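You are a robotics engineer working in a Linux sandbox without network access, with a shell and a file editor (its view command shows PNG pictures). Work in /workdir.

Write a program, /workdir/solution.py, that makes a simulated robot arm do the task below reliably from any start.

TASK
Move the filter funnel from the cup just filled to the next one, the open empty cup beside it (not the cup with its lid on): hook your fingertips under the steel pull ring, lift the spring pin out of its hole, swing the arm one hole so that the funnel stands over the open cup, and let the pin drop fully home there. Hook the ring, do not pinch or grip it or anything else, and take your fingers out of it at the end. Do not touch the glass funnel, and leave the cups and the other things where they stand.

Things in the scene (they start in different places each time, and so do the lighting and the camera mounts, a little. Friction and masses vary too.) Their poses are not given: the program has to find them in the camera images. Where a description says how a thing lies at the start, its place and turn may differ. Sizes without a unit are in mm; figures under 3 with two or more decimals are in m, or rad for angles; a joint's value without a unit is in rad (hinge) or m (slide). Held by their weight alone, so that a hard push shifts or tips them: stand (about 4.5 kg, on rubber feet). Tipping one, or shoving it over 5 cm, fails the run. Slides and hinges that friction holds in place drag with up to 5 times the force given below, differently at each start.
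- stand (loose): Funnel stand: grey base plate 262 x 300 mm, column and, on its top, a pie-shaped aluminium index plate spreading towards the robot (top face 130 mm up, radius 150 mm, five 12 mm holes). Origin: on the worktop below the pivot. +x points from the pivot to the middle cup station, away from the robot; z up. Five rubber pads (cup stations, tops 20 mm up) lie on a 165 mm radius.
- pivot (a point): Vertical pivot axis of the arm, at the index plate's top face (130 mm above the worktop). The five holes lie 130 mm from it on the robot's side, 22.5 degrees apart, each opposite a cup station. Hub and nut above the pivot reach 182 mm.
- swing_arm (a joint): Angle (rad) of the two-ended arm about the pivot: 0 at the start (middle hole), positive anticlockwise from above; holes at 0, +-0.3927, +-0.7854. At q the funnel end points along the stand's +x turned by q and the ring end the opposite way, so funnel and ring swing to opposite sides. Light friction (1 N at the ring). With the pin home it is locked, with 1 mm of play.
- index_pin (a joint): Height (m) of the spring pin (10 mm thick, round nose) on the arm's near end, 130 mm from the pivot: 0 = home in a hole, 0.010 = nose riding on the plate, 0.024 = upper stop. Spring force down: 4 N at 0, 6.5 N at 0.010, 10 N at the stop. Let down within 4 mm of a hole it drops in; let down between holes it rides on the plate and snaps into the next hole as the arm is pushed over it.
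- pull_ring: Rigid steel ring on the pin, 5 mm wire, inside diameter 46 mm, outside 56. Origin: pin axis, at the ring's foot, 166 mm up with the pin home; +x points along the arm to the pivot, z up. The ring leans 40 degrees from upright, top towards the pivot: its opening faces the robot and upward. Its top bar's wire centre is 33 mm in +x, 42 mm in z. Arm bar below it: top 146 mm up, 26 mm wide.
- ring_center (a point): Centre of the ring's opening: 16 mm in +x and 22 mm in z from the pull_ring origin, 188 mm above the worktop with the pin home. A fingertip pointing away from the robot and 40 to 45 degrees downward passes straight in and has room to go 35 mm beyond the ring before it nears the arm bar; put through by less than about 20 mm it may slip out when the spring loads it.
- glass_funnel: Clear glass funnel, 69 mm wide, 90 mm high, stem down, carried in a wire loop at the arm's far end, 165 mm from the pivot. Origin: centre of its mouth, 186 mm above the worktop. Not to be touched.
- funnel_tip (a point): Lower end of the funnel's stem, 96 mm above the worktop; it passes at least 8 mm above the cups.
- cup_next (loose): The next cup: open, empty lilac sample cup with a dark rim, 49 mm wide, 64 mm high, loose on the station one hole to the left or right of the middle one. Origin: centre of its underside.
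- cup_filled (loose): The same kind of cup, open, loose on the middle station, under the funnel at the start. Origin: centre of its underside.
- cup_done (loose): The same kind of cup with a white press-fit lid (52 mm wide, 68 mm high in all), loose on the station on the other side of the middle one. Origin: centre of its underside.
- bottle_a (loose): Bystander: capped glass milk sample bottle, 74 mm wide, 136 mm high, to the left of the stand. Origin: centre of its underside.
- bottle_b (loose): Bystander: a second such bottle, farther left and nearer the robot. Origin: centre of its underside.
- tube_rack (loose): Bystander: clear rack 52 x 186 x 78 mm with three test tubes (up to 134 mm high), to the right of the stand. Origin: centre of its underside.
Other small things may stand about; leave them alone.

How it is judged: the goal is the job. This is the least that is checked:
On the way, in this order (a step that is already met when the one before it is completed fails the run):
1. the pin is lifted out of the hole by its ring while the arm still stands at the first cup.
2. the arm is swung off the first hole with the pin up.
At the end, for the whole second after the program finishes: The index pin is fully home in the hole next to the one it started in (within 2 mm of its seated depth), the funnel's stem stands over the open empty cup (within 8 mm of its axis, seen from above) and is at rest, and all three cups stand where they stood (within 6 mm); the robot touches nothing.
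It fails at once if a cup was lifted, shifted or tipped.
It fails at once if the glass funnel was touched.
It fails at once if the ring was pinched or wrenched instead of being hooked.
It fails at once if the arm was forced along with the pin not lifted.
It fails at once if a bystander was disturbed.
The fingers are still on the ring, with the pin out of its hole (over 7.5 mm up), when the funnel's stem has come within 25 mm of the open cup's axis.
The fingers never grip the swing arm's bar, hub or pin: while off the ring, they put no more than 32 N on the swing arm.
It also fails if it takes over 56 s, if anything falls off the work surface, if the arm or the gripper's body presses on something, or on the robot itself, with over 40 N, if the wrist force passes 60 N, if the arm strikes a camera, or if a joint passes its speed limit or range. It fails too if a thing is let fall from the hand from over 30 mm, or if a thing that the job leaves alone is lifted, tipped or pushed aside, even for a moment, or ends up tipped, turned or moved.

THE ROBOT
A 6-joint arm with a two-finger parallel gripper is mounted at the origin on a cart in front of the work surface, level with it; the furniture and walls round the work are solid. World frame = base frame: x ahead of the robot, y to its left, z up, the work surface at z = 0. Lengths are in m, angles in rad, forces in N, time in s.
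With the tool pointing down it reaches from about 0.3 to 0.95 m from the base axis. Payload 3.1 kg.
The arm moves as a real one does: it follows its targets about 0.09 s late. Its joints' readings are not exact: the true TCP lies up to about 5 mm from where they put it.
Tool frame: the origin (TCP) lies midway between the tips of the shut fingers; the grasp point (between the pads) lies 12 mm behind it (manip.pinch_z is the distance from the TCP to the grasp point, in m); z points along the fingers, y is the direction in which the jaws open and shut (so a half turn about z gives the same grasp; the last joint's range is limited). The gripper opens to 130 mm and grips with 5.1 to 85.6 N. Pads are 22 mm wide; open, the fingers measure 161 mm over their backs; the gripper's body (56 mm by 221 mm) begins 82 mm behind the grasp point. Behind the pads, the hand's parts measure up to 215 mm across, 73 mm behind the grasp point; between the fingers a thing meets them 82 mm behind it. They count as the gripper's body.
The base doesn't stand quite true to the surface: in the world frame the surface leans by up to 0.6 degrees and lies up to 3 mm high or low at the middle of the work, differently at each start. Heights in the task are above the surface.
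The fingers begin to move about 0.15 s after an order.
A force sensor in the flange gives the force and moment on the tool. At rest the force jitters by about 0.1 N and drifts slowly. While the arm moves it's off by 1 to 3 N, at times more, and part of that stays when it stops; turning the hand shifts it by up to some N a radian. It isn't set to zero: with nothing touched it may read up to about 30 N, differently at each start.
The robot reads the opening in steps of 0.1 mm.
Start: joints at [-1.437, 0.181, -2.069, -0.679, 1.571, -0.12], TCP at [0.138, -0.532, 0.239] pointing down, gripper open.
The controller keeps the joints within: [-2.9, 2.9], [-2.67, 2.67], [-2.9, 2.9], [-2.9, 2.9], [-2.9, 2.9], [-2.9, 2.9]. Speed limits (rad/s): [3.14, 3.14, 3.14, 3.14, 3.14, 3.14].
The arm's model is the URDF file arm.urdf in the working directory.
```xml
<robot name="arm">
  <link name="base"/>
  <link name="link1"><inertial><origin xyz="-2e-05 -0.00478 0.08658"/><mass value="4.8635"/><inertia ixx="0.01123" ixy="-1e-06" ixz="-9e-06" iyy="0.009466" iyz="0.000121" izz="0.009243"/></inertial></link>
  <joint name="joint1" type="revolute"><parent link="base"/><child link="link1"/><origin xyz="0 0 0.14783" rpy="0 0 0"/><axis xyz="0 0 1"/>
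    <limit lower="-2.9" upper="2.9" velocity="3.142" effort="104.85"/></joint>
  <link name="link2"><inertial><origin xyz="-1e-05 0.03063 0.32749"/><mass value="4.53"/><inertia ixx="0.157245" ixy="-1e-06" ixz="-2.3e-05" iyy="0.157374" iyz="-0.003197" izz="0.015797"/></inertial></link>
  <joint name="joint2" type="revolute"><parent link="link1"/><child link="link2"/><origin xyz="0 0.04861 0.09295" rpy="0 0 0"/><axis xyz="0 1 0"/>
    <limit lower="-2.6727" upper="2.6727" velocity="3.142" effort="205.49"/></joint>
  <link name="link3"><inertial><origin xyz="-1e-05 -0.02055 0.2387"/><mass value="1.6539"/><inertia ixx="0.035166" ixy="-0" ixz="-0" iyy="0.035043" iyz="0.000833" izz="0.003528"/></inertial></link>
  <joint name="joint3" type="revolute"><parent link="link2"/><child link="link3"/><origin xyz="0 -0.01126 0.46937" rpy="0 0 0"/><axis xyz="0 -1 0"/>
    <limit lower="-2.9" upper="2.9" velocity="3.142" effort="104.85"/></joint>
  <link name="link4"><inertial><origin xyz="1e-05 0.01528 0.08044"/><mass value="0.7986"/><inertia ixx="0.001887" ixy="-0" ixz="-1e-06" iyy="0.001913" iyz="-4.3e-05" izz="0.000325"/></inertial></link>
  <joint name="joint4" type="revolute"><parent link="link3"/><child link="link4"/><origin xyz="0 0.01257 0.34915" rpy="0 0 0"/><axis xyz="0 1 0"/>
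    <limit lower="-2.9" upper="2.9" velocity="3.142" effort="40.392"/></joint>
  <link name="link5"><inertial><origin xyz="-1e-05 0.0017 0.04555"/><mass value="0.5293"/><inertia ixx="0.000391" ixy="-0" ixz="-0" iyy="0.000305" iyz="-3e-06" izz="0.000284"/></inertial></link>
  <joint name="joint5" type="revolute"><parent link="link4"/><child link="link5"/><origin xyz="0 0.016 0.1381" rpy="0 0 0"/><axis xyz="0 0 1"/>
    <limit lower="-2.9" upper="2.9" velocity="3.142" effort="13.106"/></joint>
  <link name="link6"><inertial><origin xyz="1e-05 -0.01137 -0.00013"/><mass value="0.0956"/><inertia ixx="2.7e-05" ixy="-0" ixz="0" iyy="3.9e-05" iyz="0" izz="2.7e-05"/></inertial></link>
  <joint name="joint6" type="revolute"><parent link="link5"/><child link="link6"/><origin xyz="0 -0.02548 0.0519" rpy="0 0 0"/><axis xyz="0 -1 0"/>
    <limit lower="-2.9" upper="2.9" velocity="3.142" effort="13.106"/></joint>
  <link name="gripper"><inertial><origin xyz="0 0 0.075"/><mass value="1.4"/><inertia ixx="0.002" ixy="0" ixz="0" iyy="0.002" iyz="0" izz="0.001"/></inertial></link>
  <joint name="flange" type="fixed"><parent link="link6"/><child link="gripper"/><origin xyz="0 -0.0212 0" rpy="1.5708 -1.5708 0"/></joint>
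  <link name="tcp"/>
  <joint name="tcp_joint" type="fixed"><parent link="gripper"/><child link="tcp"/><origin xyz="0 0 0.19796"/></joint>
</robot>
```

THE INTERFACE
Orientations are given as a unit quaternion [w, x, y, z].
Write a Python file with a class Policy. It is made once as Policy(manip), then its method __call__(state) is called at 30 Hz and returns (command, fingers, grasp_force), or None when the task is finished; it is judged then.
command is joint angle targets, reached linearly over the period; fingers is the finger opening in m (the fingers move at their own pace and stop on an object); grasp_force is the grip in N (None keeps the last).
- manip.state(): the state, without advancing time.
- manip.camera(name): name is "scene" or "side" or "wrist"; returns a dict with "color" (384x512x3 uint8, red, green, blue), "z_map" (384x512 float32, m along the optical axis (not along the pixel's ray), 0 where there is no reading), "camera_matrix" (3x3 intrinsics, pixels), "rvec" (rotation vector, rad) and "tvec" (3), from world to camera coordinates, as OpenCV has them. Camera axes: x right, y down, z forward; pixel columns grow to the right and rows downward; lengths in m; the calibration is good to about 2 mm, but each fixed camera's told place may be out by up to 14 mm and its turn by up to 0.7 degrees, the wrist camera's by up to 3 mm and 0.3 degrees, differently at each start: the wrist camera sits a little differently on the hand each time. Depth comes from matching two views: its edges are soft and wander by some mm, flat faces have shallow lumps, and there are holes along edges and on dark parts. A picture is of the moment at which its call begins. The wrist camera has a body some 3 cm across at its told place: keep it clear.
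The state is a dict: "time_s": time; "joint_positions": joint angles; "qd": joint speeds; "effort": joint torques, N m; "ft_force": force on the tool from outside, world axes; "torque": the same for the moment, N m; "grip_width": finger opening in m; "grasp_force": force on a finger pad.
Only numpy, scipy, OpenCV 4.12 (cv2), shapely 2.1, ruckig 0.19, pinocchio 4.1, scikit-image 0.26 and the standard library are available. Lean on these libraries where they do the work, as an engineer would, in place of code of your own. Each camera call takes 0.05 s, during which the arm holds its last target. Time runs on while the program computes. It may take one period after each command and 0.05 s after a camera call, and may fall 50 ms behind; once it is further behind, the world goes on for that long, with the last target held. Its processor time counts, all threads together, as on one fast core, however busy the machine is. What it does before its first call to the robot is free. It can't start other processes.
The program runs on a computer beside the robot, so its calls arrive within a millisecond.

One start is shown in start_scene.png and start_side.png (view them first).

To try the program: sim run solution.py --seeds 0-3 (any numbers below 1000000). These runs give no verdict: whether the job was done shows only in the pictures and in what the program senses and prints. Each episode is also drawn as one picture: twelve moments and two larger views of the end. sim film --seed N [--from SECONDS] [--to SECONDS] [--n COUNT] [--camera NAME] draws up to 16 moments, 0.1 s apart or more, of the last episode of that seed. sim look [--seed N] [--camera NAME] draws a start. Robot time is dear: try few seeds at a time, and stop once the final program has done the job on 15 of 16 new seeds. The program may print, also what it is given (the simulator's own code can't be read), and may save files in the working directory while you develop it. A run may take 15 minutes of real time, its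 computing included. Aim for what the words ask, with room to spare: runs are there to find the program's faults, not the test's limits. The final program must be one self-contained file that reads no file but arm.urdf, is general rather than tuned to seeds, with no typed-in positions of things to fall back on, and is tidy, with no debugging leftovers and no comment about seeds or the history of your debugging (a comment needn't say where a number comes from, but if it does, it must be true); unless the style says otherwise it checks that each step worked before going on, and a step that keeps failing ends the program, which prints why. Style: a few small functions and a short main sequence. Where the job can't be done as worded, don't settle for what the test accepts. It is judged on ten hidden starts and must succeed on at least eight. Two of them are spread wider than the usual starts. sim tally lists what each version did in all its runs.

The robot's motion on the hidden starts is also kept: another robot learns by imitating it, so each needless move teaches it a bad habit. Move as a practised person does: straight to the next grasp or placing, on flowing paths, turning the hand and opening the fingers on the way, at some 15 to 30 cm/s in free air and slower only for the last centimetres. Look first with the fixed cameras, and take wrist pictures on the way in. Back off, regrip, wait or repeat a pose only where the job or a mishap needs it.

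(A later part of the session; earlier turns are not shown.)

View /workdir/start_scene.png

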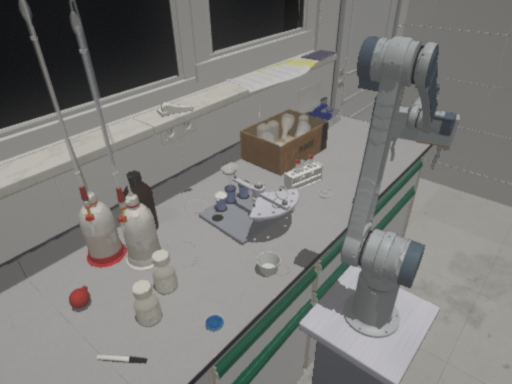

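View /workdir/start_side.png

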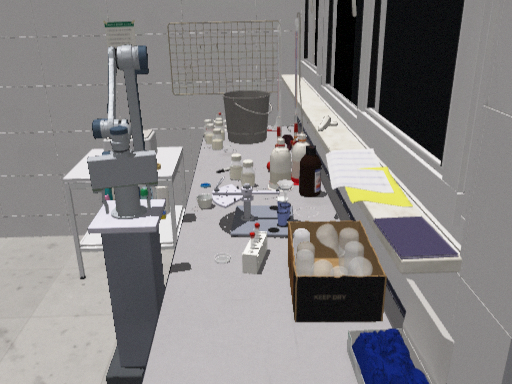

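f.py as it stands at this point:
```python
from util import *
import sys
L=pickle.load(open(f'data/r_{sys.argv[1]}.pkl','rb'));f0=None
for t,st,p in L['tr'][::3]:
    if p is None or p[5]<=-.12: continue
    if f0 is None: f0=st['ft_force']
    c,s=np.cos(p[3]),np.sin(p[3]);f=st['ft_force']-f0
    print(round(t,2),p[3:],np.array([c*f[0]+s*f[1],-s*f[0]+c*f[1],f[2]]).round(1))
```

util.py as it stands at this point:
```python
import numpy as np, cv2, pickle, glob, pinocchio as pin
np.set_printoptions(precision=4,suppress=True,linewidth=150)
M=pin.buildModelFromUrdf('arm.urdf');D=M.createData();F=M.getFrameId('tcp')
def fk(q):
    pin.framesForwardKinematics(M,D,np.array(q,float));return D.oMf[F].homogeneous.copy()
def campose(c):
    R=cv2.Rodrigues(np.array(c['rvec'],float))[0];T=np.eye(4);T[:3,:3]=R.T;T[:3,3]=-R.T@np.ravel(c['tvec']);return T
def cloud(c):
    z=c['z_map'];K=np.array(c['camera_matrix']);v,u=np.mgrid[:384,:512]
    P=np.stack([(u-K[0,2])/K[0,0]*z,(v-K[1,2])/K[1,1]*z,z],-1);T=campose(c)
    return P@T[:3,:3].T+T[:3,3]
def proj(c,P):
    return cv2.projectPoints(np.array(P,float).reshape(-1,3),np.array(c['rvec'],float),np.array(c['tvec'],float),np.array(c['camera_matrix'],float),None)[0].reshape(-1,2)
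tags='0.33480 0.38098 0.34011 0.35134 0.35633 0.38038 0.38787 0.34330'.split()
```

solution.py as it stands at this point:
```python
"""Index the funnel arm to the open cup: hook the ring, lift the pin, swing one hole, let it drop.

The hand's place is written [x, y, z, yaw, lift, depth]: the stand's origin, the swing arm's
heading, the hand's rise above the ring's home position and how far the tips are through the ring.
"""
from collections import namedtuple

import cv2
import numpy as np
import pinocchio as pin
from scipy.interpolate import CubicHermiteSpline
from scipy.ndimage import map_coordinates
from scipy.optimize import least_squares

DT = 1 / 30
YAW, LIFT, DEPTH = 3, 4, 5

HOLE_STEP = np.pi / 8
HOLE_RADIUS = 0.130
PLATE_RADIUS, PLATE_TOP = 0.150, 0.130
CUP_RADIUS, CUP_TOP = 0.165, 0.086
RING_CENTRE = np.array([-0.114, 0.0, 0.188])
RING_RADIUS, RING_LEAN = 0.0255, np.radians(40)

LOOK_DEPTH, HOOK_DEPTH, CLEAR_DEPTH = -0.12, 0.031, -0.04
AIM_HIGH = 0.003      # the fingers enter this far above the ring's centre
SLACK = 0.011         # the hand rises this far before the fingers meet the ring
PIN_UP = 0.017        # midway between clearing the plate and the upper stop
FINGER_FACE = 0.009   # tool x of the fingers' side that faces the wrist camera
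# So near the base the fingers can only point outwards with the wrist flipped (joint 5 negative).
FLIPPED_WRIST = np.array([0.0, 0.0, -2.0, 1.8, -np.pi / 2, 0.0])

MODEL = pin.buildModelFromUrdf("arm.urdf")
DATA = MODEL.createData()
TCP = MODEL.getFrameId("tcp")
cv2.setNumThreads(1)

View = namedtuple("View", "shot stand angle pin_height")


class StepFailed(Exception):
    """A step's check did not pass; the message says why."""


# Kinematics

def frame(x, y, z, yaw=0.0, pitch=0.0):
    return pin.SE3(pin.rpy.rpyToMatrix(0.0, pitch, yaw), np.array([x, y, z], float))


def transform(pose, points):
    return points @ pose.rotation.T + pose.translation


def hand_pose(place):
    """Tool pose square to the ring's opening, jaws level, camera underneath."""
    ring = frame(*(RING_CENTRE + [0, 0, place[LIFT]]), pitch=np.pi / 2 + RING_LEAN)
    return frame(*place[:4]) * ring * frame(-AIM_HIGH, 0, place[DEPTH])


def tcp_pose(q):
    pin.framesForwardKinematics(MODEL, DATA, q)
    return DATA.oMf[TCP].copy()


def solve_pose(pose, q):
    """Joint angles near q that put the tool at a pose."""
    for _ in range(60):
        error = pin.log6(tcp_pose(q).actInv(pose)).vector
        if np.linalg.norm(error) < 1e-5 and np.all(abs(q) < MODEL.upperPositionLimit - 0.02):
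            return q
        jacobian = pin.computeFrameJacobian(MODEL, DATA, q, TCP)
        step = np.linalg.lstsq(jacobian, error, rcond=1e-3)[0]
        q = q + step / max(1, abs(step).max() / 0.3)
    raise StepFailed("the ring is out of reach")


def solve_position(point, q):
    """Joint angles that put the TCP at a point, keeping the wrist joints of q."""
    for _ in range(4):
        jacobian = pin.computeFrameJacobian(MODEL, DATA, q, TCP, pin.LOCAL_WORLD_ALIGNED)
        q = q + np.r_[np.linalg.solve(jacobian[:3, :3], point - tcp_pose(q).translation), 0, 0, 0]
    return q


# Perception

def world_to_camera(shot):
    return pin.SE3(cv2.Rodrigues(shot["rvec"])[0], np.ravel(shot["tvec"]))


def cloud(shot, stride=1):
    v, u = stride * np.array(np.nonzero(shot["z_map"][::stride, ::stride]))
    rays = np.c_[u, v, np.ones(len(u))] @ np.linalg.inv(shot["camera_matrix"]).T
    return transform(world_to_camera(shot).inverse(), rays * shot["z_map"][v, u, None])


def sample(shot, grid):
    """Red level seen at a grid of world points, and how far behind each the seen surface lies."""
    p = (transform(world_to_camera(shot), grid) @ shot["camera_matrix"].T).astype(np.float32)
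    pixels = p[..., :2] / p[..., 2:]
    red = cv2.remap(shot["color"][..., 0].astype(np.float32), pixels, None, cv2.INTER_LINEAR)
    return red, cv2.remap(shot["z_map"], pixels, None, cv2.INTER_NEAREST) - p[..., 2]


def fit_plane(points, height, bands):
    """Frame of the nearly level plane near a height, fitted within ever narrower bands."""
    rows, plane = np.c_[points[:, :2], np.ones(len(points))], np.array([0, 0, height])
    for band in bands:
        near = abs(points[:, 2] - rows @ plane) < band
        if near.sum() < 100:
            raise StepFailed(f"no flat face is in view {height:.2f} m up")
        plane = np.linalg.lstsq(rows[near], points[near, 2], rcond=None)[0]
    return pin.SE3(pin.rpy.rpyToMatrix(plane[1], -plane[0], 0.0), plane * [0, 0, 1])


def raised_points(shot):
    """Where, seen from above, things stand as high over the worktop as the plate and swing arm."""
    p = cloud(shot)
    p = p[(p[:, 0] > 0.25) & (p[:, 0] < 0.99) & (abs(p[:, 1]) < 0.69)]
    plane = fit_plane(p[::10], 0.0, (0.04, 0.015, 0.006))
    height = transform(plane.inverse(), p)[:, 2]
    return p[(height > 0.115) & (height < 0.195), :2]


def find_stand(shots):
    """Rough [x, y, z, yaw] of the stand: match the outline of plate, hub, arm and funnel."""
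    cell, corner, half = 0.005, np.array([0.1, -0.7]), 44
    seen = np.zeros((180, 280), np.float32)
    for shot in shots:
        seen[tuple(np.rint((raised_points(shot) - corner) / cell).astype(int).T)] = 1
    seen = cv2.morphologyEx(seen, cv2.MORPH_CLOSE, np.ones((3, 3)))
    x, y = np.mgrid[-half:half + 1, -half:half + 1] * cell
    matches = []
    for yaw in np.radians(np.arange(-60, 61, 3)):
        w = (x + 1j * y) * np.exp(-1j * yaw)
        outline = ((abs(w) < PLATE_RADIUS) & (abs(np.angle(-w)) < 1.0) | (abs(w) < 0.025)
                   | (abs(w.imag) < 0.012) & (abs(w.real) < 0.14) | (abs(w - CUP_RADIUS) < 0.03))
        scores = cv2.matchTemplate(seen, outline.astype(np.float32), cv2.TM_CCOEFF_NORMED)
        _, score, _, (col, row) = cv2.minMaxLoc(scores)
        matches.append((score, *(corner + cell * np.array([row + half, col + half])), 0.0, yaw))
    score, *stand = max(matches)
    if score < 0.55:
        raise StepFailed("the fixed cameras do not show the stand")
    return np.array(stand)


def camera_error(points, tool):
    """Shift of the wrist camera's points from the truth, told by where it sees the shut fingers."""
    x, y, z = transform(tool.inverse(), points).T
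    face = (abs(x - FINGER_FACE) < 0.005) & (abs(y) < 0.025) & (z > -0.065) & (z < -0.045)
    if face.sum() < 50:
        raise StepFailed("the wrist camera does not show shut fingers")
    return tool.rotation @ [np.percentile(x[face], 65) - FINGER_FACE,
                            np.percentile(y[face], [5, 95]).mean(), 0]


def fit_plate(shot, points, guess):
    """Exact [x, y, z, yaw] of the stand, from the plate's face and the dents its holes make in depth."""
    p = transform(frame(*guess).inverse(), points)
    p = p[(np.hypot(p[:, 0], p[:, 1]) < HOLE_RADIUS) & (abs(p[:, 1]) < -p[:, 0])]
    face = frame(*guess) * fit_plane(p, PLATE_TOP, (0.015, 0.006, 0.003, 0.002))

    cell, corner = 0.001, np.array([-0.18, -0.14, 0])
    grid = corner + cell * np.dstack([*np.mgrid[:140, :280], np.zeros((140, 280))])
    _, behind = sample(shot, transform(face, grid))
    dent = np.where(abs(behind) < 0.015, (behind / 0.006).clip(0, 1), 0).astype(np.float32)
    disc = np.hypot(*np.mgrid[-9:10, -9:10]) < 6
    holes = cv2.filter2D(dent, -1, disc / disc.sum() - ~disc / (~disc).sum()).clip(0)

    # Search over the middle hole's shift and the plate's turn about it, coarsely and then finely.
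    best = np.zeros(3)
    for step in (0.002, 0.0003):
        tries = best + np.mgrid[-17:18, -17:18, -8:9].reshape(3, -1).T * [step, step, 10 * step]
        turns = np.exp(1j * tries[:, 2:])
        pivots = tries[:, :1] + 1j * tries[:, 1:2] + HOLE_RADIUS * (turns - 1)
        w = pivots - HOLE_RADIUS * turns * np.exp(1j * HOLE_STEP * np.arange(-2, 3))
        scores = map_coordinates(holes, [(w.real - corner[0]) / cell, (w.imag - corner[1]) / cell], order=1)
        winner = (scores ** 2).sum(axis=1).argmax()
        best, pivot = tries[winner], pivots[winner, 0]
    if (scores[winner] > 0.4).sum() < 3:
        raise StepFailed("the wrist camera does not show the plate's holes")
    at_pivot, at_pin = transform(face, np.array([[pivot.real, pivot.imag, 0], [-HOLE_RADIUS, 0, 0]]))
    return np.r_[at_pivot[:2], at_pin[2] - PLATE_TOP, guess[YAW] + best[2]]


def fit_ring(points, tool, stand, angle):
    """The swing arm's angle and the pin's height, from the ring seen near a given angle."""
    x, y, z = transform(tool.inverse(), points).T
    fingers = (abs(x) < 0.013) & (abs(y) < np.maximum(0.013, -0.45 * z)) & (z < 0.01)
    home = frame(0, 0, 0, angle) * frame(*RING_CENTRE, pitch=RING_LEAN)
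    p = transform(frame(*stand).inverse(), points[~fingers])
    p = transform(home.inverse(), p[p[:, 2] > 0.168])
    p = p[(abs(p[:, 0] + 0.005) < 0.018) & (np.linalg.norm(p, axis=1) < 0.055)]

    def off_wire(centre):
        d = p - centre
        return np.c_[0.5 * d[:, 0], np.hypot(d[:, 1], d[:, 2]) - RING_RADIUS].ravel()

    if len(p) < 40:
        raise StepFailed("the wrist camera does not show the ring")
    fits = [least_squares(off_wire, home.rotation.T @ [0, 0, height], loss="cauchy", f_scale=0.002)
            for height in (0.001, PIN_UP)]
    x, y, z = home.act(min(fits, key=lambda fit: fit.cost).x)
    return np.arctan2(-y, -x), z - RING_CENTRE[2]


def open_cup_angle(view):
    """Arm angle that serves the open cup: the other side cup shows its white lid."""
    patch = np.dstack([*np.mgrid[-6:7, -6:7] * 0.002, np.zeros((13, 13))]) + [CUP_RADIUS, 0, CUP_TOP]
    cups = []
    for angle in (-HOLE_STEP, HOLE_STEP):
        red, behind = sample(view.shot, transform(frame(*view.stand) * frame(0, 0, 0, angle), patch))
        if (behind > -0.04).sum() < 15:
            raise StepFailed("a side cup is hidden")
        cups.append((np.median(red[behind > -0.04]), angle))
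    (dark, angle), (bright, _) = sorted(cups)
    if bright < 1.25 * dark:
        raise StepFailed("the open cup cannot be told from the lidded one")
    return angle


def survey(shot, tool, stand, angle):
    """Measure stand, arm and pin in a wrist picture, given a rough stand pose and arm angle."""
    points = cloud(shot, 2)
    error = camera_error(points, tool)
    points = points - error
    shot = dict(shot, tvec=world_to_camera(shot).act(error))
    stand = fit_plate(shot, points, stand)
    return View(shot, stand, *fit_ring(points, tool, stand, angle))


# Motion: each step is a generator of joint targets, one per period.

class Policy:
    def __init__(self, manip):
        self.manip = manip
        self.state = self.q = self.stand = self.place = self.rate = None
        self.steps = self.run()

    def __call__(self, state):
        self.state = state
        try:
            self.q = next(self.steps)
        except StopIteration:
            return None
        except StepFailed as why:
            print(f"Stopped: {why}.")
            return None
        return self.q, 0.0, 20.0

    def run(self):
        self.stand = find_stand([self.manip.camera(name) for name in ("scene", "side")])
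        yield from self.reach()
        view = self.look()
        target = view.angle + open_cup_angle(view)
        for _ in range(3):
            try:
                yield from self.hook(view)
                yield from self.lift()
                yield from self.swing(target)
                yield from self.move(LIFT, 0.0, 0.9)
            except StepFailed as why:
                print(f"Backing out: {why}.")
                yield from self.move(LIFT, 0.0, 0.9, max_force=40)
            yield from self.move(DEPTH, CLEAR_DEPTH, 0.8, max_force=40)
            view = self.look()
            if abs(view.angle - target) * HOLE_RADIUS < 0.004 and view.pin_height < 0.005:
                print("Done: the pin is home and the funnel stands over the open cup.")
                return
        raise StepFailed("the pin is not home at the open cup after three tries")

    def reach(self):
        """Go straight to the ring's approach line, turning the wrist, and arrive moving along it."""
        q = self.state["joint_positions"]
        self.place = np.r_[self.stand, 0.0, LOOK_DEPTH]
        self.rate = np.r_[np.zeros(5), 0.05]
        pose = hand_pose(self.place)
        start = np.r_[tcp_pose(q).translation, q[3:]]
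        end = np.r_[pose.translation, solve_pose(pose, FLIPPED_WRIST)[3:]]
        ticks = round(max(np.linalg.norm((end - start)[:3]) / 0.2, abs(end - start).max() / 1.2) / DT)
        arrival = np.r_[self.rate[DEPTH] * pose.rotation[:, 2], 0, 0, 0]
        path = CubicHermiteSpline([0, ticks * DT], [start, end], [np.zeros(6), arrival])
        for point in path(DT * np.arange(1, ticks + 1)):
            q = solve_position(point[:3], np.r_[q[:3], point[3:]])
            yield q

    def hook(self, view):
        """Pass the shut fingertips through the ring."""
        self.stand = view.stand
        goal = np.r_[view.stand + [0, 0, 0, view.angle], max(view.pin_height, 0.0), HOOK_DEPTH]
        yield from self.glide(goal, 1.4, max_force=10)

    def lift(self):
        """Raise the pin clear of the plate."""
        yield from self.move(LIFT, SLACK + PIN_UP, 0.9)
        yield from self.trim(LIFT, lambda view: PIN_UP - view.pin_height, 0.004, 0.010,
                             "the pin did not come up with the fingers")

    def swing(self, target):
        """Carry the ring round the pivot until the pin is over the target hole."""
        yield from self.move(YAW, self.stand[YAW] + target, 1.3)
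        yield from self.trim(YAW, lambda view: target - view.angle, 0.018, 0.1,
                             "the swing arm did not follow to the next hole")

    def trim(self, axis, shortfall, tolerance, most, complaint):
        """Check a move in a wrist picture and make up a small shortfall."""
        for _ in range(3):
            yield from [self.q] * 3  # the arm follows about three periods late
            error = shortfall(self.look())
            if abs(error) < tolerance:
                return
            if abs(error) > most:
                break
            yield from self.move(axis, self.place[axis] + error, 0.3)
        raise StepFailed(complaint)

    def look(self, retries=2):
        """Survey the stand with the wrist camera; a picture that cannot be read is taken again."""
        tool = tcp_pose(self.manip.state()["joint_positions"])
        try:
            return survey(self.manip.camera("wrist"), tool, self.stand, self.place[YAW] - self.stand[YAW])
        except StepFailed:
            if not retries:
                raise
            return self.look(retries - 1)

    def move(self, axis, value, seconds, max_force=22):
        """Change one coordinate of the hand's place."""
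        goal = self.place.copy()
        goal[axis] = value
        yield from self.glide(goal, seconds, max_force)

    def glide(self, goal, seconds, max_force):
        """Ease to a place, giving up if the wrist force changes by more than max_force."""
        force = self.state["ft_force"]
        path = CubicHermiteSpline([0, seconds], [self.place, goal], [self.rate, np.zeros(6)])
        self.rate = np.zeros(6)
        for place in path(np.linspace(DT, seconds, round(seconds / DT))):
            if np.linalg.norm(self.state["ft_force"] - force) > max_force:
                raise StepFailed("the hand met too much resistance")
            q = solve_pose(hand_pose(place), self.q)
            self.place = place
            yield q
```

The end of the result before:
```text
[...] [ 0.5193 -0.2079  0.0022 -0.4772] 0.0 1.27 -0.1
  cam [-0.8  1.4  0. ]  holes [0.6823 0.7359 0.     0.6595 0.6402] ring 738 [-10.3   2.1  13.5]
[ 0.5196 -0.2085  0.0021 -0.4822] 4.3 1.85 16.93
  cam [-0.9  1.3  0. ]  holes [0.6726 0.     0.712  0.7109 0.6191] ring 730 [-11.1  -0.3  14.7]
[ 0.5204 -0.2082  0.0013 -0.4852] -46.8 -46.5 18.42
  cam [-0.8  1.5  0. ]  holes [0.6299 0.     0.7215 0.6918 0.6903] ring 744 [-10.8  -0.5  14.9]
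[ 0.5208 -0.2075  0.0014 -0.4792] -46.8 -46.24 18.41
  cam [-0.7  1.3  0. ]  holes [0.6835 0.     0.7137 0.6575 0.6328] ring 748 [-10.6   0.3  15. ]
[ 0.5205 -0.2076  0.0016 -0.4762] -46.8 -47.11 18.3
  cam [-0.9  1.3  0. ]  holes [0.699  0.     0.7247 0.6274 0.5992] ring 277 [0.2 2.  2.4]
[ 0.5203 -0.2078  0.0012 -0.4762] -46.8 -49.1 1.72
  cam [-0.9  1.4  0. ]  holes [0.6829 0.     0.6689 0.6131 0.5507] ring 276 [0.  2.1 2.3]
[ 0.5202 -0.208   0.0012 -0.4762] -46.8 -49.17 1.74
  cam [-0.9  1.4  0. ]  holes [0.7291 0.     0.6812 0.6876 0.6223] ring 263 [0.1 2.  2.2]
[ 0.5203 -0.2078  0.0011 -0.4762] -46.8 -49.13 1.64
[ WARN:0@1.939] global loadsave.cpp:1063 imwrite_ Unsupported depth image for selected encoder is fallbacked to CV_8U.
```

```bash
cd /workdir; cat solution.py tail.py > dbg.py; sim run dbg.py --seeds 2-5
```

```text
seed 2: ran (10.22 s)
  peaks (forces smoothed over 0.04 s; joint_speed as a share of its limit): {'wrist_N': 11.12, 'joint_speed': 0.61}
  printed:
    0.34011 [ 0.515 -0.2    0.    -0.471]
    t2.77 [ 0.5193 -0.2079  0.0022 -0.4772] hand 0.0 arm 1.3 pin -0.1
    t5.22 [ 0.5196 -0.2086  0.0021 -0.4832] hand 1.3 arm 1.9 pin 16.9
    t6.67 [ 0.5207 -0.2081  0.0013 -0.4822] hand -49.8 arm -46.1 pin 18.4
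    t7.12 [ 0.5206 -0.2084  0.0012 -0.4832] hand -53.4 arm -49.8 pin 18.5
    t8.87 [ 0.5202 -0.208   0.0011 -0.4772] hand -53.4 arm -51.8 pin 1.8
    Done: the pin is home and the funnel stands over the open cup.
seed 3: ran (10.72 s)
  peaks (forces smoothed over 0.04 s; joint_speed as a share of its limit): {'wrist_N': 11.27, 'joint_speed': 0.61}
  printed:
    0.35134 [ 0.555 -0.135  0.    -0.052]
    t3.27 [ 5.428e-01 -1.368e-01  5.000e-04 -9.540e-02] hand 0.0 arm 0.9 pin 0.5
    t5.72 [ 5.437e-01 -1.368e-01  2.000e-04 -9.540e-02] hand 0.9 arm 0.5 pin 17.5
    t7.17 [ 5.438e-01 -1.357e-01 -2.000e-04 -9.540e-02] hand -50.1 arm -46.6 pin 18.6
    t7.62 [ 5.438e-01 -1.354e-01 -2.000e-04 -9.240e-02] hand -53.7 arm -50.7 pin 18.2
    t9.37 [ 5.435e-01 -1.351e-01 -1.000e-04 -8.940e-02] hand -53.7 arm -51.1 pin 1.5
    Done: the pin is home and the funnel stands over the open cup.
seed 4: ran (10.17 s)
  peaks (forces smoothed over 0.04 s; joint_speed as a share of its limit): {'wrist_N': 10.16, 'joint_speed': 0.49}
  printed:
    0.35633 [ 0.59  -0.025  0.    -0.262]
    t3.17 [ 0.598  -0.0255  0.0039 -0.2188] hand 0.0 arm 0.5 pin 0.2
    t5.62 [ 0.598  -0.0255  0.0045 -0.2188] hand 0.5 arm 0.4 pin 16.7
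    t7.07 [ 0.5982 -0.0246  0.0046 -0.2188] hand 51.6 arm 50.9 pin 17.1
    t8.82 [ 0.5981 -0.0266  0.0043 -0.2338] hand 51.6 arm 52.2 pin 0.9
    Done: the pin is home and the funnel stands over the open cup.
seed 5: ran (10.48 s)
  peaks (forces smoothed over 0.04 s; joint_speed as a share of its limit): {'wrist_N': 11.88, 'joint_speed': 0.6}
  printed:
    0.38038 [ 0.555 -0.075  0.    -0.105]
    t3.03 [ 0.5507 -0.0771  0.0023 -0.0847] hand 0.0 arm 1.5 pin 0.2
    t5.48 [ 0.5511 -0.0762  0.0024 -0.0757] hand 1.5 arm 1.5 pin 17.0
    t6.93 [ 0.5515 -0.0751  0.0017 -0.0737] hand -49.6 arm -45.1 pin 18.6
    t7.38 [ 0.5512 -0.0746  0.0017 -0.0677] hand -54.0 arm -49.6 pin 18.6
    t9.13 [ 0.5512 -0.0746  0.0017 -0.0677] hand -54.0 arm -49.9 pin 1.5
    Done: the pin is home and the funnel stands over the open cup.
seed 2 drawn, picture: /workdir/pics/film_17_2.png
seed 3 drawn, picture: /workdir/pics/film_17_3.png
seed 4 drawn, picture: /workdir/pics/film_17_4.png
seed 5 drawn, picture: /workdir/pics/film_17_5.png
4 run
```

```bash
cd /workdir; python3 f.py 0.38038; sim film --seed 5 --from 0 --to 10.4 --n 16 --camera side
```

View /workdir/pics/film_17_5.png

```text
3.15 [-0.1045  0.     -0.116 ] [0. 0. 0.]
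3.25 [-0.1035  0.     -0.1076] [-0.9  1.1  0.9]
3.35 [-0.1017  0.     -0.0969] [-0.2  1.5  0.7]
3.45 [-0.0994  0.     -0.0844] [-1.1  0.2 -0.1]
3.55 [-0.0966  0.0001 -0.0705] [ 0.4 -0.1 -0.1]
3.65 [-0.0934  0.0001 -0.0558] [-0.3  2.  -1.3]
3.75 [-0.0901  0.0001 -0.0407] [ 0.2  0.2 -0.2]
3.85 [-0.0867  0.0001 -0.0259] [-0.  -0.1 -1.1]
3.95 [-0.0835  0.0001 -0.0118] [-0.7  1.  -0. ]
4.05 [-0.0804  0.0002  0.0012] [1.1 0.6 0.4]
4.15 [-0.0777  0.0002  0.0124] [-0.1  0.6 -0.7]
4.25 [-0.0756  0.0002  0.0214] [0.6 1.5 0.1]
4.35 [-0.074   0.0002  0.0277] [0.8 1.3 0.1]
4.45 [-0.0733  0.0002  0.0308] [0.6 1.8 0.1]
4.55 [-0.0732  0.0006  0.031 ] [ 0.4  0.5 -0.5]
4.65 [-0.0732  0.0027  0.031 ] [ 0.6  0.9 -0.9]
4.75 [-0.0732  0.0061  0.031 ] [ 0.   1.4 -0.8]
4.85 [-0.0732  0.0103  0.031 ] [-0.3  1.4 -1.4]
4.95 [-0.0732  0.0149  0.031 ] [ 0.3  1.2 -6.4]
5.05 [-0.0732  0.0194  0.031 ] [ 0.7  1.1 -7.5]
5.15 [-0.0732  0.0234  0.031 ] [ 1.4  0.9 -7.4]
5.25 [-0.0732  0.0264  0.031 ] [ 0.9  0.5 -8.8]
5.35 [-0.0732  0.0279  0.031 ] [ 0.9  0.5 -9.9]
5.45 [-0.0732  0.028   0.031 ] [  0.8   0.1 -10.7]
5.6 [-0.0762  0.028   0.031 ] [  0.9  -0.2 -10.8]
5.7 [-0.0909  0.028   0.031 ] [  1.2  -0.5 -10.4]
5.8 [-0.116  0.028  0.031] [-3.5 -2.7 -9.8]
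5.9 [-0.1493  0.028   0.031 ] [-4.8 -5.7 -9.5]
6.0 [-0.1887  0.028   0.031 ] [-4.4 -5.6 -9.4]
6.1 [-0.232  0.028  0.031] [-2.9 -5.2 -9.2]
6.2 [-0.2771  0.028   0.031 ] [-0.8 -5.8 -9.7]
6.3 [-0.3219  0.028   0.031 ] [ -2.4  -5.3 -10.2]
6.4 [-0.3641  0.028   0.031 ] [ -1.7  -4.6 -10.4]
6.5 [-0.4017  0.028   0.031 ] [-0.4 -4.5 -9.9]
6.6 [-0.4325  0.028   0.031 ] [ -1.5  -4.1 -10.1]
6.7 [-0.4544  0.028   0.031 ] [-1.7 -3.9 -8.7]
6.8 [-0.4652  0.028   0.031 ] [-1.7 -4.6 -9.7]
6.9 [-0.4659  0.028   0.031 ] [-2.  -4.1 -9.9]
7.05 [-0.4702  0.028   0.031 ] [ -1.7  -4.5 -10.2]
7.15 [-0.4857  0.028   0.031 ] [-2.1 -5.  -9.9]
7.25 [-0.4987  0.028   0.031 ] [-1.6 -4.9 -8.8]
7.35 [-0.4999  0.028   0.031 ] [-2.  -3.9 -9.6]
7.5 [-0.4999  0.0276  0.031 ] [-1.6 -4.2 -9.5]
7.6 [-0.4999  0.0255  0.031 ] [-2.2 -4.3 -9.6]
7.7 [-0.4999  0.0221  0.031 ] [-3.5 -4.4 -8.5]
7.8 [-0.4999  0.0178  0.031 ] [-4.2 -3.7 -7.1]
7.9 [-0.4999  0.0132  0.031 ] [-3.9 -3.2 -6.3]
8.0 [-0.4999  0.0087  0.031 ] [-3.8 -3.1 -6.1]
8.1 [-0.4999  0.0047  0.031 ] [-4.7 -3.1 -4.6]
8.2 [-0.4999  0.0017  0.031 ] [-4.6 -1.8  0.7]
8.3 [-0.4999  0.0001  0.031 ] [-1.6  0.1  1. ]
8.4 [-0.4999  0.      0.0296] [ 0.3  1.3 -0.8]
8.5 [-0.4999  0.      0.023 ] [ 1.   2.1 -1.3]
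8.6 [-0.4999  0.      0.0126] [ 0.1  2.7 -0.5]
8.7 [-0.4999  0.     -0.0001] [ 2.   2.  -1.2]
8.8 [-0.4999  0.     -0.0133] [ 0.7  2.9 -0.7]
8.9 [-0.4999  0.     -0.0254] [ 0.5  2.  -0.5]
9.0 [-0.4999  0.     -0.0347] [-0.2  1.2 -0.5]
9.1 [-0.4999  0.     -0.0396] [-1.2  1.2 -0.1]
picture: /workdir/pics/part_0_5.png
```

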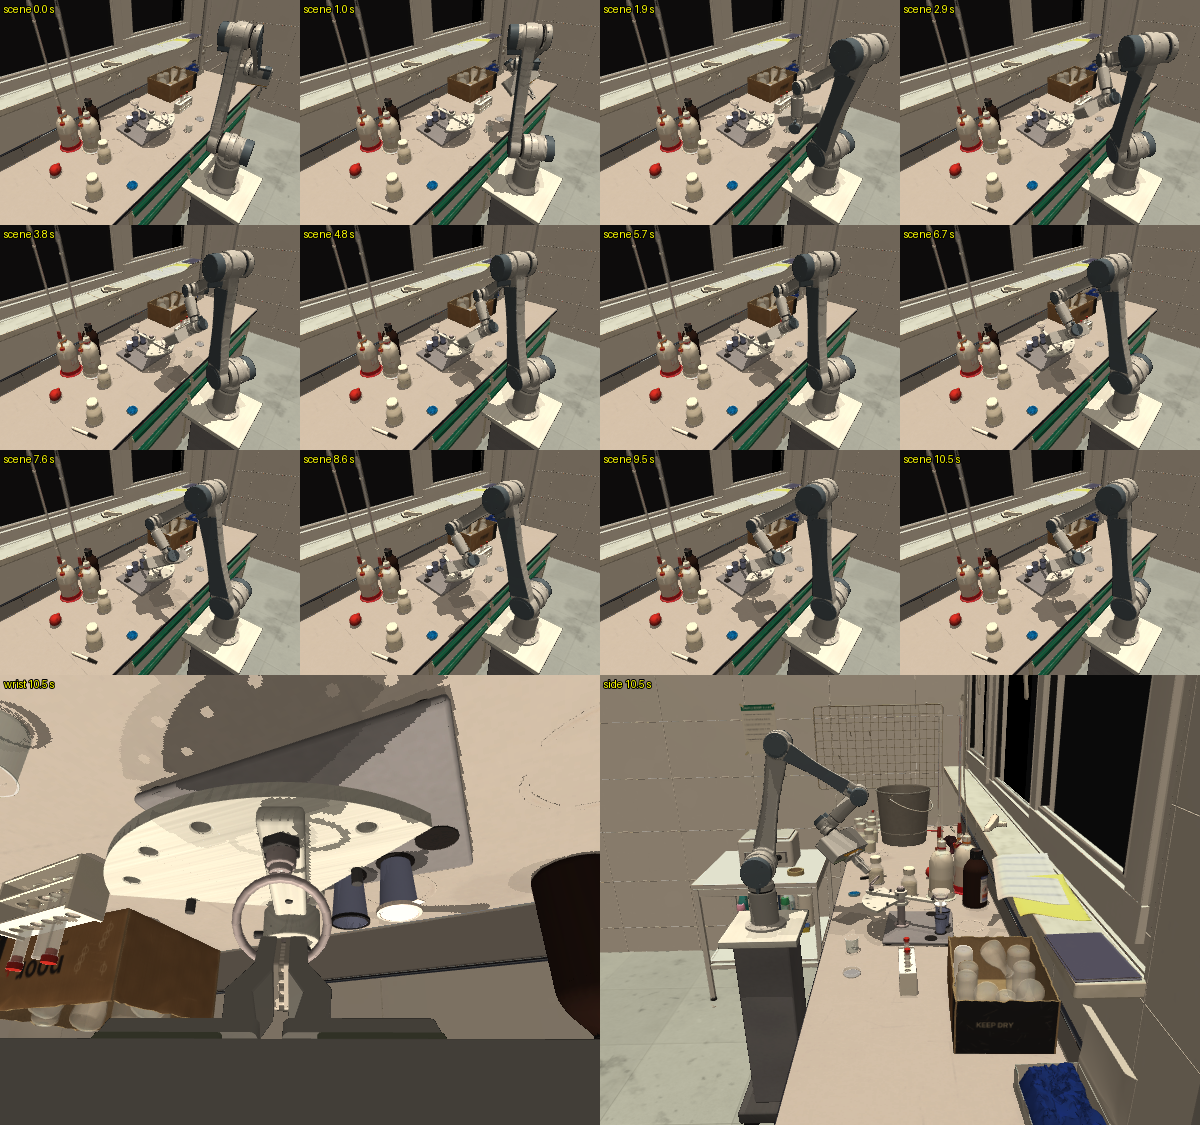

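```bash
cd /workdir; cat > sweep.py <<'E'
from util import *
import solution as s, itertools, sys
def seg(P,a,b):
    t=np.clip((P-a)@(b-a)/((b-a)@(b-a)),0,1);return np.linalg.norm(P-a-t[:,None]*(b-a),axis=1)
body=np.array([[x,y,z] for x in(-.028,.028) for y in np.linspace(-.11,.11,9) for z in(-.094,-.17)])
def clear(q):
    T=fk(q);P=np.vstack([[.08,.009,-.178],body])@T[:3,:3].T+T[:3,3];L=D.oMi[2]
    d=np.minimum.reduce([seg(P,np.zeros(3),np.array([0,0,.24]))-.07,seg(P,L.act(np.array([0,-.05,0.])),L.act(np.array([0,.08,0.])))-.07,seg(P,L.act(np.array([0,.04,0.])),L.act(np.array([0,.04,.47])))-.055])
    return d[0]-.02,d[1:].min(),P[:,2].min()
for look in map(float,sys.argv[1:]):
  s.LOOK_DEPTH=look;R=[]
  for x,y,yaw in itertools.product((.47,.5,.53,.65),(-.28,-.18,-.08,0,.08),(-.7,-.45,-.2,0,.3)):
    p=s.Policy(None);p.state={'joint_positions':np.array([-1.437,.181,-2.069,-.679,1.571,-.12]),'ft_force':np.zeros(3)};p.stand=np.array([x,y,0,yaw]);Q=[]
    def go(g):
        for q in g: p.q=q;Q.append(q)
    try:
        go(p.reach());n=len(Q);go(p.move(5,.031,1.4));go(p.move(4,.028,.9))
        for k in(1,-1): go(p.move(3,yaw+k*.41,1.3));go(p.move(4,0,.9));go(p.move(5,-.04,.8));go(p.move(5,.031,.8));go(p.move(3,yaw,1.3))
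    except s.StepFailed as e: print(x,y,yaw,e,len(Q));continue
    Q=np.array(Q);C=np.array([clear(q) for q in Q]);R.append([x,y,yaw,*C.min(0),abs(np.diff(Q,axis=0)).max()*30,C[:,0].argmin()/n])
  R=np.array(R);print(look,R.min(0),R.max(0));print(R[(R[:,3]<.025)|(R[:,4]<.025)|(R[:,6]>2.5)])
E
python3 sweep.py -0.12 -0.08
```

View /workdir/pics/part_0_5.png

```text
0.47 -0.28 0.3 the ring is out of reach 199
0.5 -0.28 0.3 the ring is out of reach 198
0.5 0.08 -0.7 the ring is out of reach 426
0.53 -0.28 0.3 the ring is out of reach 197
0.53 0.08 -0.7 the ring is out of reach 422
0.65 -0.28 0.3 the ring is out of reach 191
0.65 -0.18 0.3 the ring is out of reach 252
0.65 0 -0.7 the ring is out of reach 417
0.65 0.08 -0.7 the ring is out of reach 374
-0.12 [ 0.47   -0.28   -0.7    -0.0446 -0.0648  0.159   1.2358  0.62  ] [0.65   0.08   0.3    0.2301 0.1913 0.1923 1.9582 4.11  ]
[[ 0.47   -0.18   -0.45    0.012   0.0573  0.1821  1.7967  0.7952]
 [ 0.47   -0.18   -0.2     0.0308 -0.0012  0.1791  1.8046  0.9592]
 [ 0.47   -0.18    0.      0.071  -0.0071  0.1679  1.805   4.11  ]
 [ 0.47   -0.18    0.3     0.0953  0.0194  0.159   1.7958  4.11  ]
 [ 0.47   -0.08   -0.7     0.0515  0.0086  0.1869  1.5193  2.7174]
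 [ 0.47   -0.08   -0.45    0.0292 -0.0029  0.1891  1.4269  0.7619]
 [ 0.47   -0.08   -0.2    -0.0303 -0.002   0.1796  1.8066  0.7692]
 [ 0.47   -0.08    0.      0.0009 -0.0358  0.1712  1.8004  0.96  ]
 [ 0.47   -0.08    0.3     0.0404 -0.0159  0.1603  1.8002  4.11  ]
 [ 0.47    0.     -0.7     0.0839 -0.0035  0.1783  1.7165  2.534 ]
 [ 0.47    0.     -0.45    0.0342 -0.0291  0.1888  1.6924  2.6458]
 [ 0.47    0.     -0.2    -0.012  -0.015   0.1879  1.4781  0.7614]
 [ 0.47    0.      0.     -0.0446 -0.0451  0.1792  1.7995  0.75  ]
 [ 0.47    0.      0.3     0.0269 -0.0487  0.1631  1.8053  0.62  ]
 [ 0.47    0.08   -0.7     0.0841 -0.0143  0.1706  1.8794  0.6261]
 [ 0.47    0.08   -0.45    0.052  -0.0424  0.1824  1.9582  0.6574]
 [ 0.47    0.08   -0.2     0.0142 -0.0475  0.1916  1.8181  0.71  ]
 [ 0.47    0.08    0.     -0.0279 -0.0227  0.1874  1.4431  0.7553]
 [ 0.47    0.08    0.3    -0.0268 -0.0648  0.1741  1.7939  0.68  ]
 [ 0.5    -0.18    0.      0.0827  0.0245  0.1746  1.7931  0.65  ]
 [ 0.5    -0.08   -0.45    0.054   0.0159  0.1895  1.4068  0.7558]
 [ 0.5    -0.08   -0.2    -0.0007  0.0484  0.1808  1.7897  0.7701]
 [ 0.5    -0.08    0.      0.0187 -0.0067  0.1792  1.7971  0.7143]
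 [ 0.5    -0.08    0.3     0.0724  0.0077  0.1647  1.8062  4.11  ]
 [ 0.5     0.     -0.7     0.1112  0.0234  0.1817  1.596   2.5192]
 [ 0.5     0.     -0.45    0.0672 -0.0054  0.19    1.563   2.6289]
 [ 0.5     0.     -0.2     0.0128 -0.0001  0.1879  1.4736  0.7528]
 [ 0.5     0.      0.     -0.019   0.013   0.1797  1.7927  0.7582]
 [ 0.5     0.      0.3     0.0333 -0.0143  0.1706  1.8016  0.64  ]
 [ 0.5     0.08   -0.45    0.0811 -0.0142  0.1849  1.7668  0.6606]
 [ 0.5     0.08   -0.2     0.0371 -0.0286  0.1921  1.6373  0.703 ]
 [ 0.5     0.08    0.     -0.0043 -0.0098  0.1872  1.4431  0.7474]
 [ 0.5     0.08    0.3    -0.0117 -0.0249  0.1791  1.8067  0.701 ]
 [ 0.53    0.     -0.45    0.0959  0.0181  0.1906  1.4716  0.7041]
 [ 0.53    0.     -0.2     0.0377  0.0166  0.1881  1.4484  0.7473]
 [ 0.53    0.      0.      0.0094  0.0477  0.1802  1.797   0.75  ]
 [ 0.53    0.      0.3     0.0455  0.0229  0.1775  1.8032  0.6566]
 [ 0.53    0.08   -0.45    0.1069  0.0118  0.1867  1.6293  0.6636]
 [ 0.53    0.08   -0.2     0.0592 -0.0073  0.1922  1.5185  0.7059]
 [ 0.53    0.08    0.      0.0197  0.0054  0.1871  1.437   0.7292]
 [ 0.53    0.08    0.3     0.01    0.0159  0.1787  1.8065  0.7053]]
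0.47 -0.28 0.3 the ring is out of reach 199
0.5 -0.28 0.3 the ring is out of reach 198
0.5 0.08 -0.7 the ring is out of reach 424
0.53 -0.28 0.3 the ring is out of reach 197
0.53 0.08 -0.7 the ring is out of reach 420
0.65 -0.28 0.3 the ring is out of reach 191
0.65 -0.18 0.3 the ring is out of reach 252
0.65 0 -0.7 the ring is out of reach 416
0.65 0.08 -0.7 the ring is out of reach 373
-0.08 [ 0.47   -0.28   -0.7    -0.0241 -0.0337  0.1493  1.1801  0.6372] [0.65   0.08   0.3    0.2499 0.2112 0.1775 1.8088 4.1414]
[[ 0.47   -0.18   -0.2     0.0403  0.0244  0.167   1.7949  0.7812]
 [ 0.47   -0.08   -0.45    0.0462  0.0152  0.174   1.4899  0.7831]
 [ 0.47   -0.08   -0.2    -0.0063  0.0327  0.168   1.8088  0.8046]
 [ 0.47   -0.08    0.      0.0121 -0.0197  0.1682  1.7961  0.7551]
 [ 0.47   -0.08    0.3     0.0404  0.006   0.152   1.8063  4.11  ]
 [ 0.47    0.     -0.7     0.0839  0.0179  0.1668  1.5814  2.5644]
 [ 0.47    0.     -0.45    0.0342 -0.0092  0.1743  1.5334  2.6632]
 [ 0.47    0.     -0.2     0.0087 -0.0009  0.1732  1.5093  0.7727]
 [ 0.47    0.      0.     -0.0241  0.0039  0.1677  1.7912  0.7912]
 [ 0.47    0.      0.3     0.0228 -0.0199  0.1578  1.8     0.66  ]
 [ 0.47    0.08   -0.7     0.1087  0.0102  0.1582  1.721   0.6372]
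 [ 0.47    0.08   -0.45    0.069  -0.0177  0.169   1.7609  2.4906]
 [ 0.47    0.08   -0.2     0.0361 -0.03    0.1763  1.616   0.72  ]
 [ 0.47    0.08    0.     -0.0044 -0.012   0.1733  1.4434  0.7579]
 [ 0.47    0.08    0.3    -0.0203 -0.0337  0.1681  1.7945  0.7423]
 [ 0.5    -0.08   -0.2     0.0246  0.0569  0.1686  1.7932  0.7882]
 [ 0.5    -0.08    0.      0.0303  0.0223  0.1671  1.8053  0.7474]
 [ 0.5     0.     -0.45    0.0672  0.0146  0.1751  1.4488  2.6458]
 [ 0.5     0.     -0.2     0.0345  0.0155  0.1734  1.4795  0.7667]
 [ 0.5     0.      0.      0.0065  0.0439  0.168   1.7961  0.7727]
 [ 0.5     0.      0.3     0.0368  0.0088  0.1646  1.7994  0.6768]
 [ 0.5     0.08   -0.45    0.096   0.0082  0.1712  1.6125  2.463 ]
 [ 0.5     0.08   -0.2     0.0581 -0.0092  0.1766  1.5021  0.7129]
 [ 0.5     0.08    0.      0.0196  0.0028  0.1734  1.4372  0.75  ]
 [ 0.5     0.08    0.3     0.0044  0.0097  0.1675  1.7933  0.7263]
 [ 0.53    0.08   -0.2     0.0799  0.0124  0.1769  1.408   0.7087]
 [ 0.53    0.08    0.      0.0436  0.0195  0.1735  1.4137  0.7347]]
```

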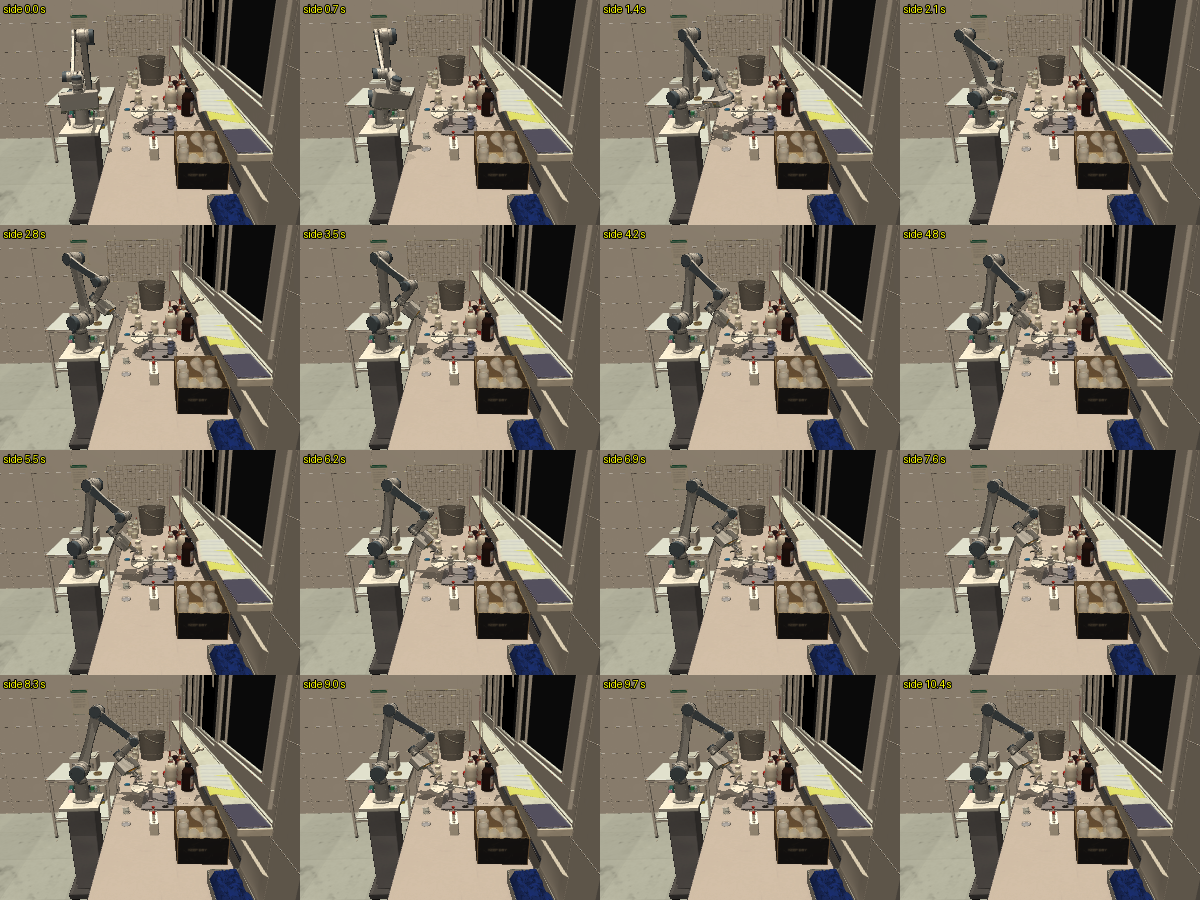

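```bash
cd /workdir; python3 - <<'E'
s=open('solution.py').read()
s=s.replace("= -0.12, 0.031","= -0.08, 0.031")
s=s.replace('''"""Go straight to the ring's approach line, turning the wrist, and arrive moving along it."""''','''"""Sweep to the ring's approach line, turning the wrist, and arrive moving along it."""''')
o='''        for point in path(DT * np.arange(1, ticks + 1)):
            q = solve_position(point[:3], np.r_[q[:3], point[3:]])
'''
assert o in s
s=s.replace(o,'''        for tick in range(1, ticks + 1):
            point, wrist = np.split(path(tick * DT), 2)
            q = solve_position(point + BOW * np.sin(np.pi * tick / ticks) ** 2, np.r_[q[:3], wrist])
''')
s=s.replace("# So near the base","""SWING_LEAD = 0.02     # the ring trails the fingers by about this angle
BOW = np.array([0.04, -0.03, 0.04])  # keeps the passing hand off the shoulder and the worktop's things
# So near the base""")
s=s.replace("""        yield from self.move(YAW, self.stand[YAW] + target, 1.3)
""","""        heading = self.stand[YAW] + target
        yield from self.move(YAW, heading + np.sign(heading - self.place[YAW]) * SWING_LEAD, 1.3)
""").replace("target - view.angle, 0.018","target - view.angle, 0.02").replace("self.glide(goal, 1.4,","self.glide(goal, 1.2,")
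open('solution.py','w').write(s)
w=open('sweep.py').read()
w=w.replace("P[:,2].min()\n","P[:,2].min(),np.linalg.norm(np.vstack([P,T[:3,3]])[:,None]-SP,axis=2).min()\n")
w=w.replace("    def go(g)","    SP=s.transform(s.frame(*p.stand),np.array([[-.15*np.cos(a),.15*np.sin(a),.13] for a in np.linspace(-1,1,15)]+[[-.097,0,.21],[-.114,-.028,.188],[-.13,0,.166],[0,0,.182]]))\n    def go(g)")
w=w.replace("*C.min(0),","*C.min(0)[:3],").replace("C[:,0].argmin()/n]","C[:n,3].min(),np.linalg.norm(np.diff([fk(q)[:3,3] for q in Q[:n]],axis=0),axis=1).max()*30]")
open('sweep.py','w').write(w)
E
python3 sweep.py -0.08
```

```text
0.47 -0.28 0.3 the ring is out of reach 199
0.5 -0.28 0.3 the ring is out of reach 198
0.5 0.08 -0.7 the ring is out of reach 424
0.53 -0.28 0.3 the ring is out of reach 197
0.53 0.08 -0.7 the ring is out of reach 420
0.65 -0.28 0.3 the ring is out of reach 191
0.65 -0.18 0.3 the ring is out of reach 252
0.65 0 -0.7 the ring is out of reach 416
0.65 0.08 -0.7 the ring is out of reach 373
-0.08 [ 0.47   -0.28   -0.7    -0.0087 -0.0174  0.1884  1.0793  0.011   0.1338] [0.65   0.08   0.3    0.2505 0.2315 0.2093 1.8088 0.0827 0.3061]
[[ 0.47   -0.08   -0.2     0.0059  0.0327  0.204   1.8088  0.0526  0.2684]
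 [ 0.47   -0.08    0.      0.0263 -0.0043  0.2027  1.7961  0.0524  0.2216]
 [ 0.47   -0.08    0.3     0.0404  0.0063  0.1904  1.8063  0.0587  0.1947]
 [ 0.47    0.     -0.2     0.0236  0.0283  0.2093  1.5093  0.0743  0.3048]
 [ 0.47    0.      0.     -0.0087  0.0166  0.2031  1.7912  0.0679  0.2766]
 [ 0.47    0.      0.3     0.0425 -0.0147  0.1948  1.8     0.0823  0.2286]
 [ 0.47    0.08   -0.2     0.0398  0.008   0.2093  1.2878  0.0827  0.3031]
 [ 0.47    0.08    0.      0.0117  0.0259  0.2093  1.4434  0.0827  0.3016]
 [ 0.47    0.08    0.3     0.0041 -0.0174  0.2025  1.7945  0.0827  0.2712]
 [ 0.5     0.      0.      0.0227  0.0588  0.2038  1.7961  0.0756  0.2895]
 [ 0.5     0.      0.3     0.0719  0.023   0.2014  1.7994  0.0827  0.2342]
 [ 0.5     0.08    0.3     0.029   0.0241  0.2023  1.7933  0.0827  0.28  ]]
```

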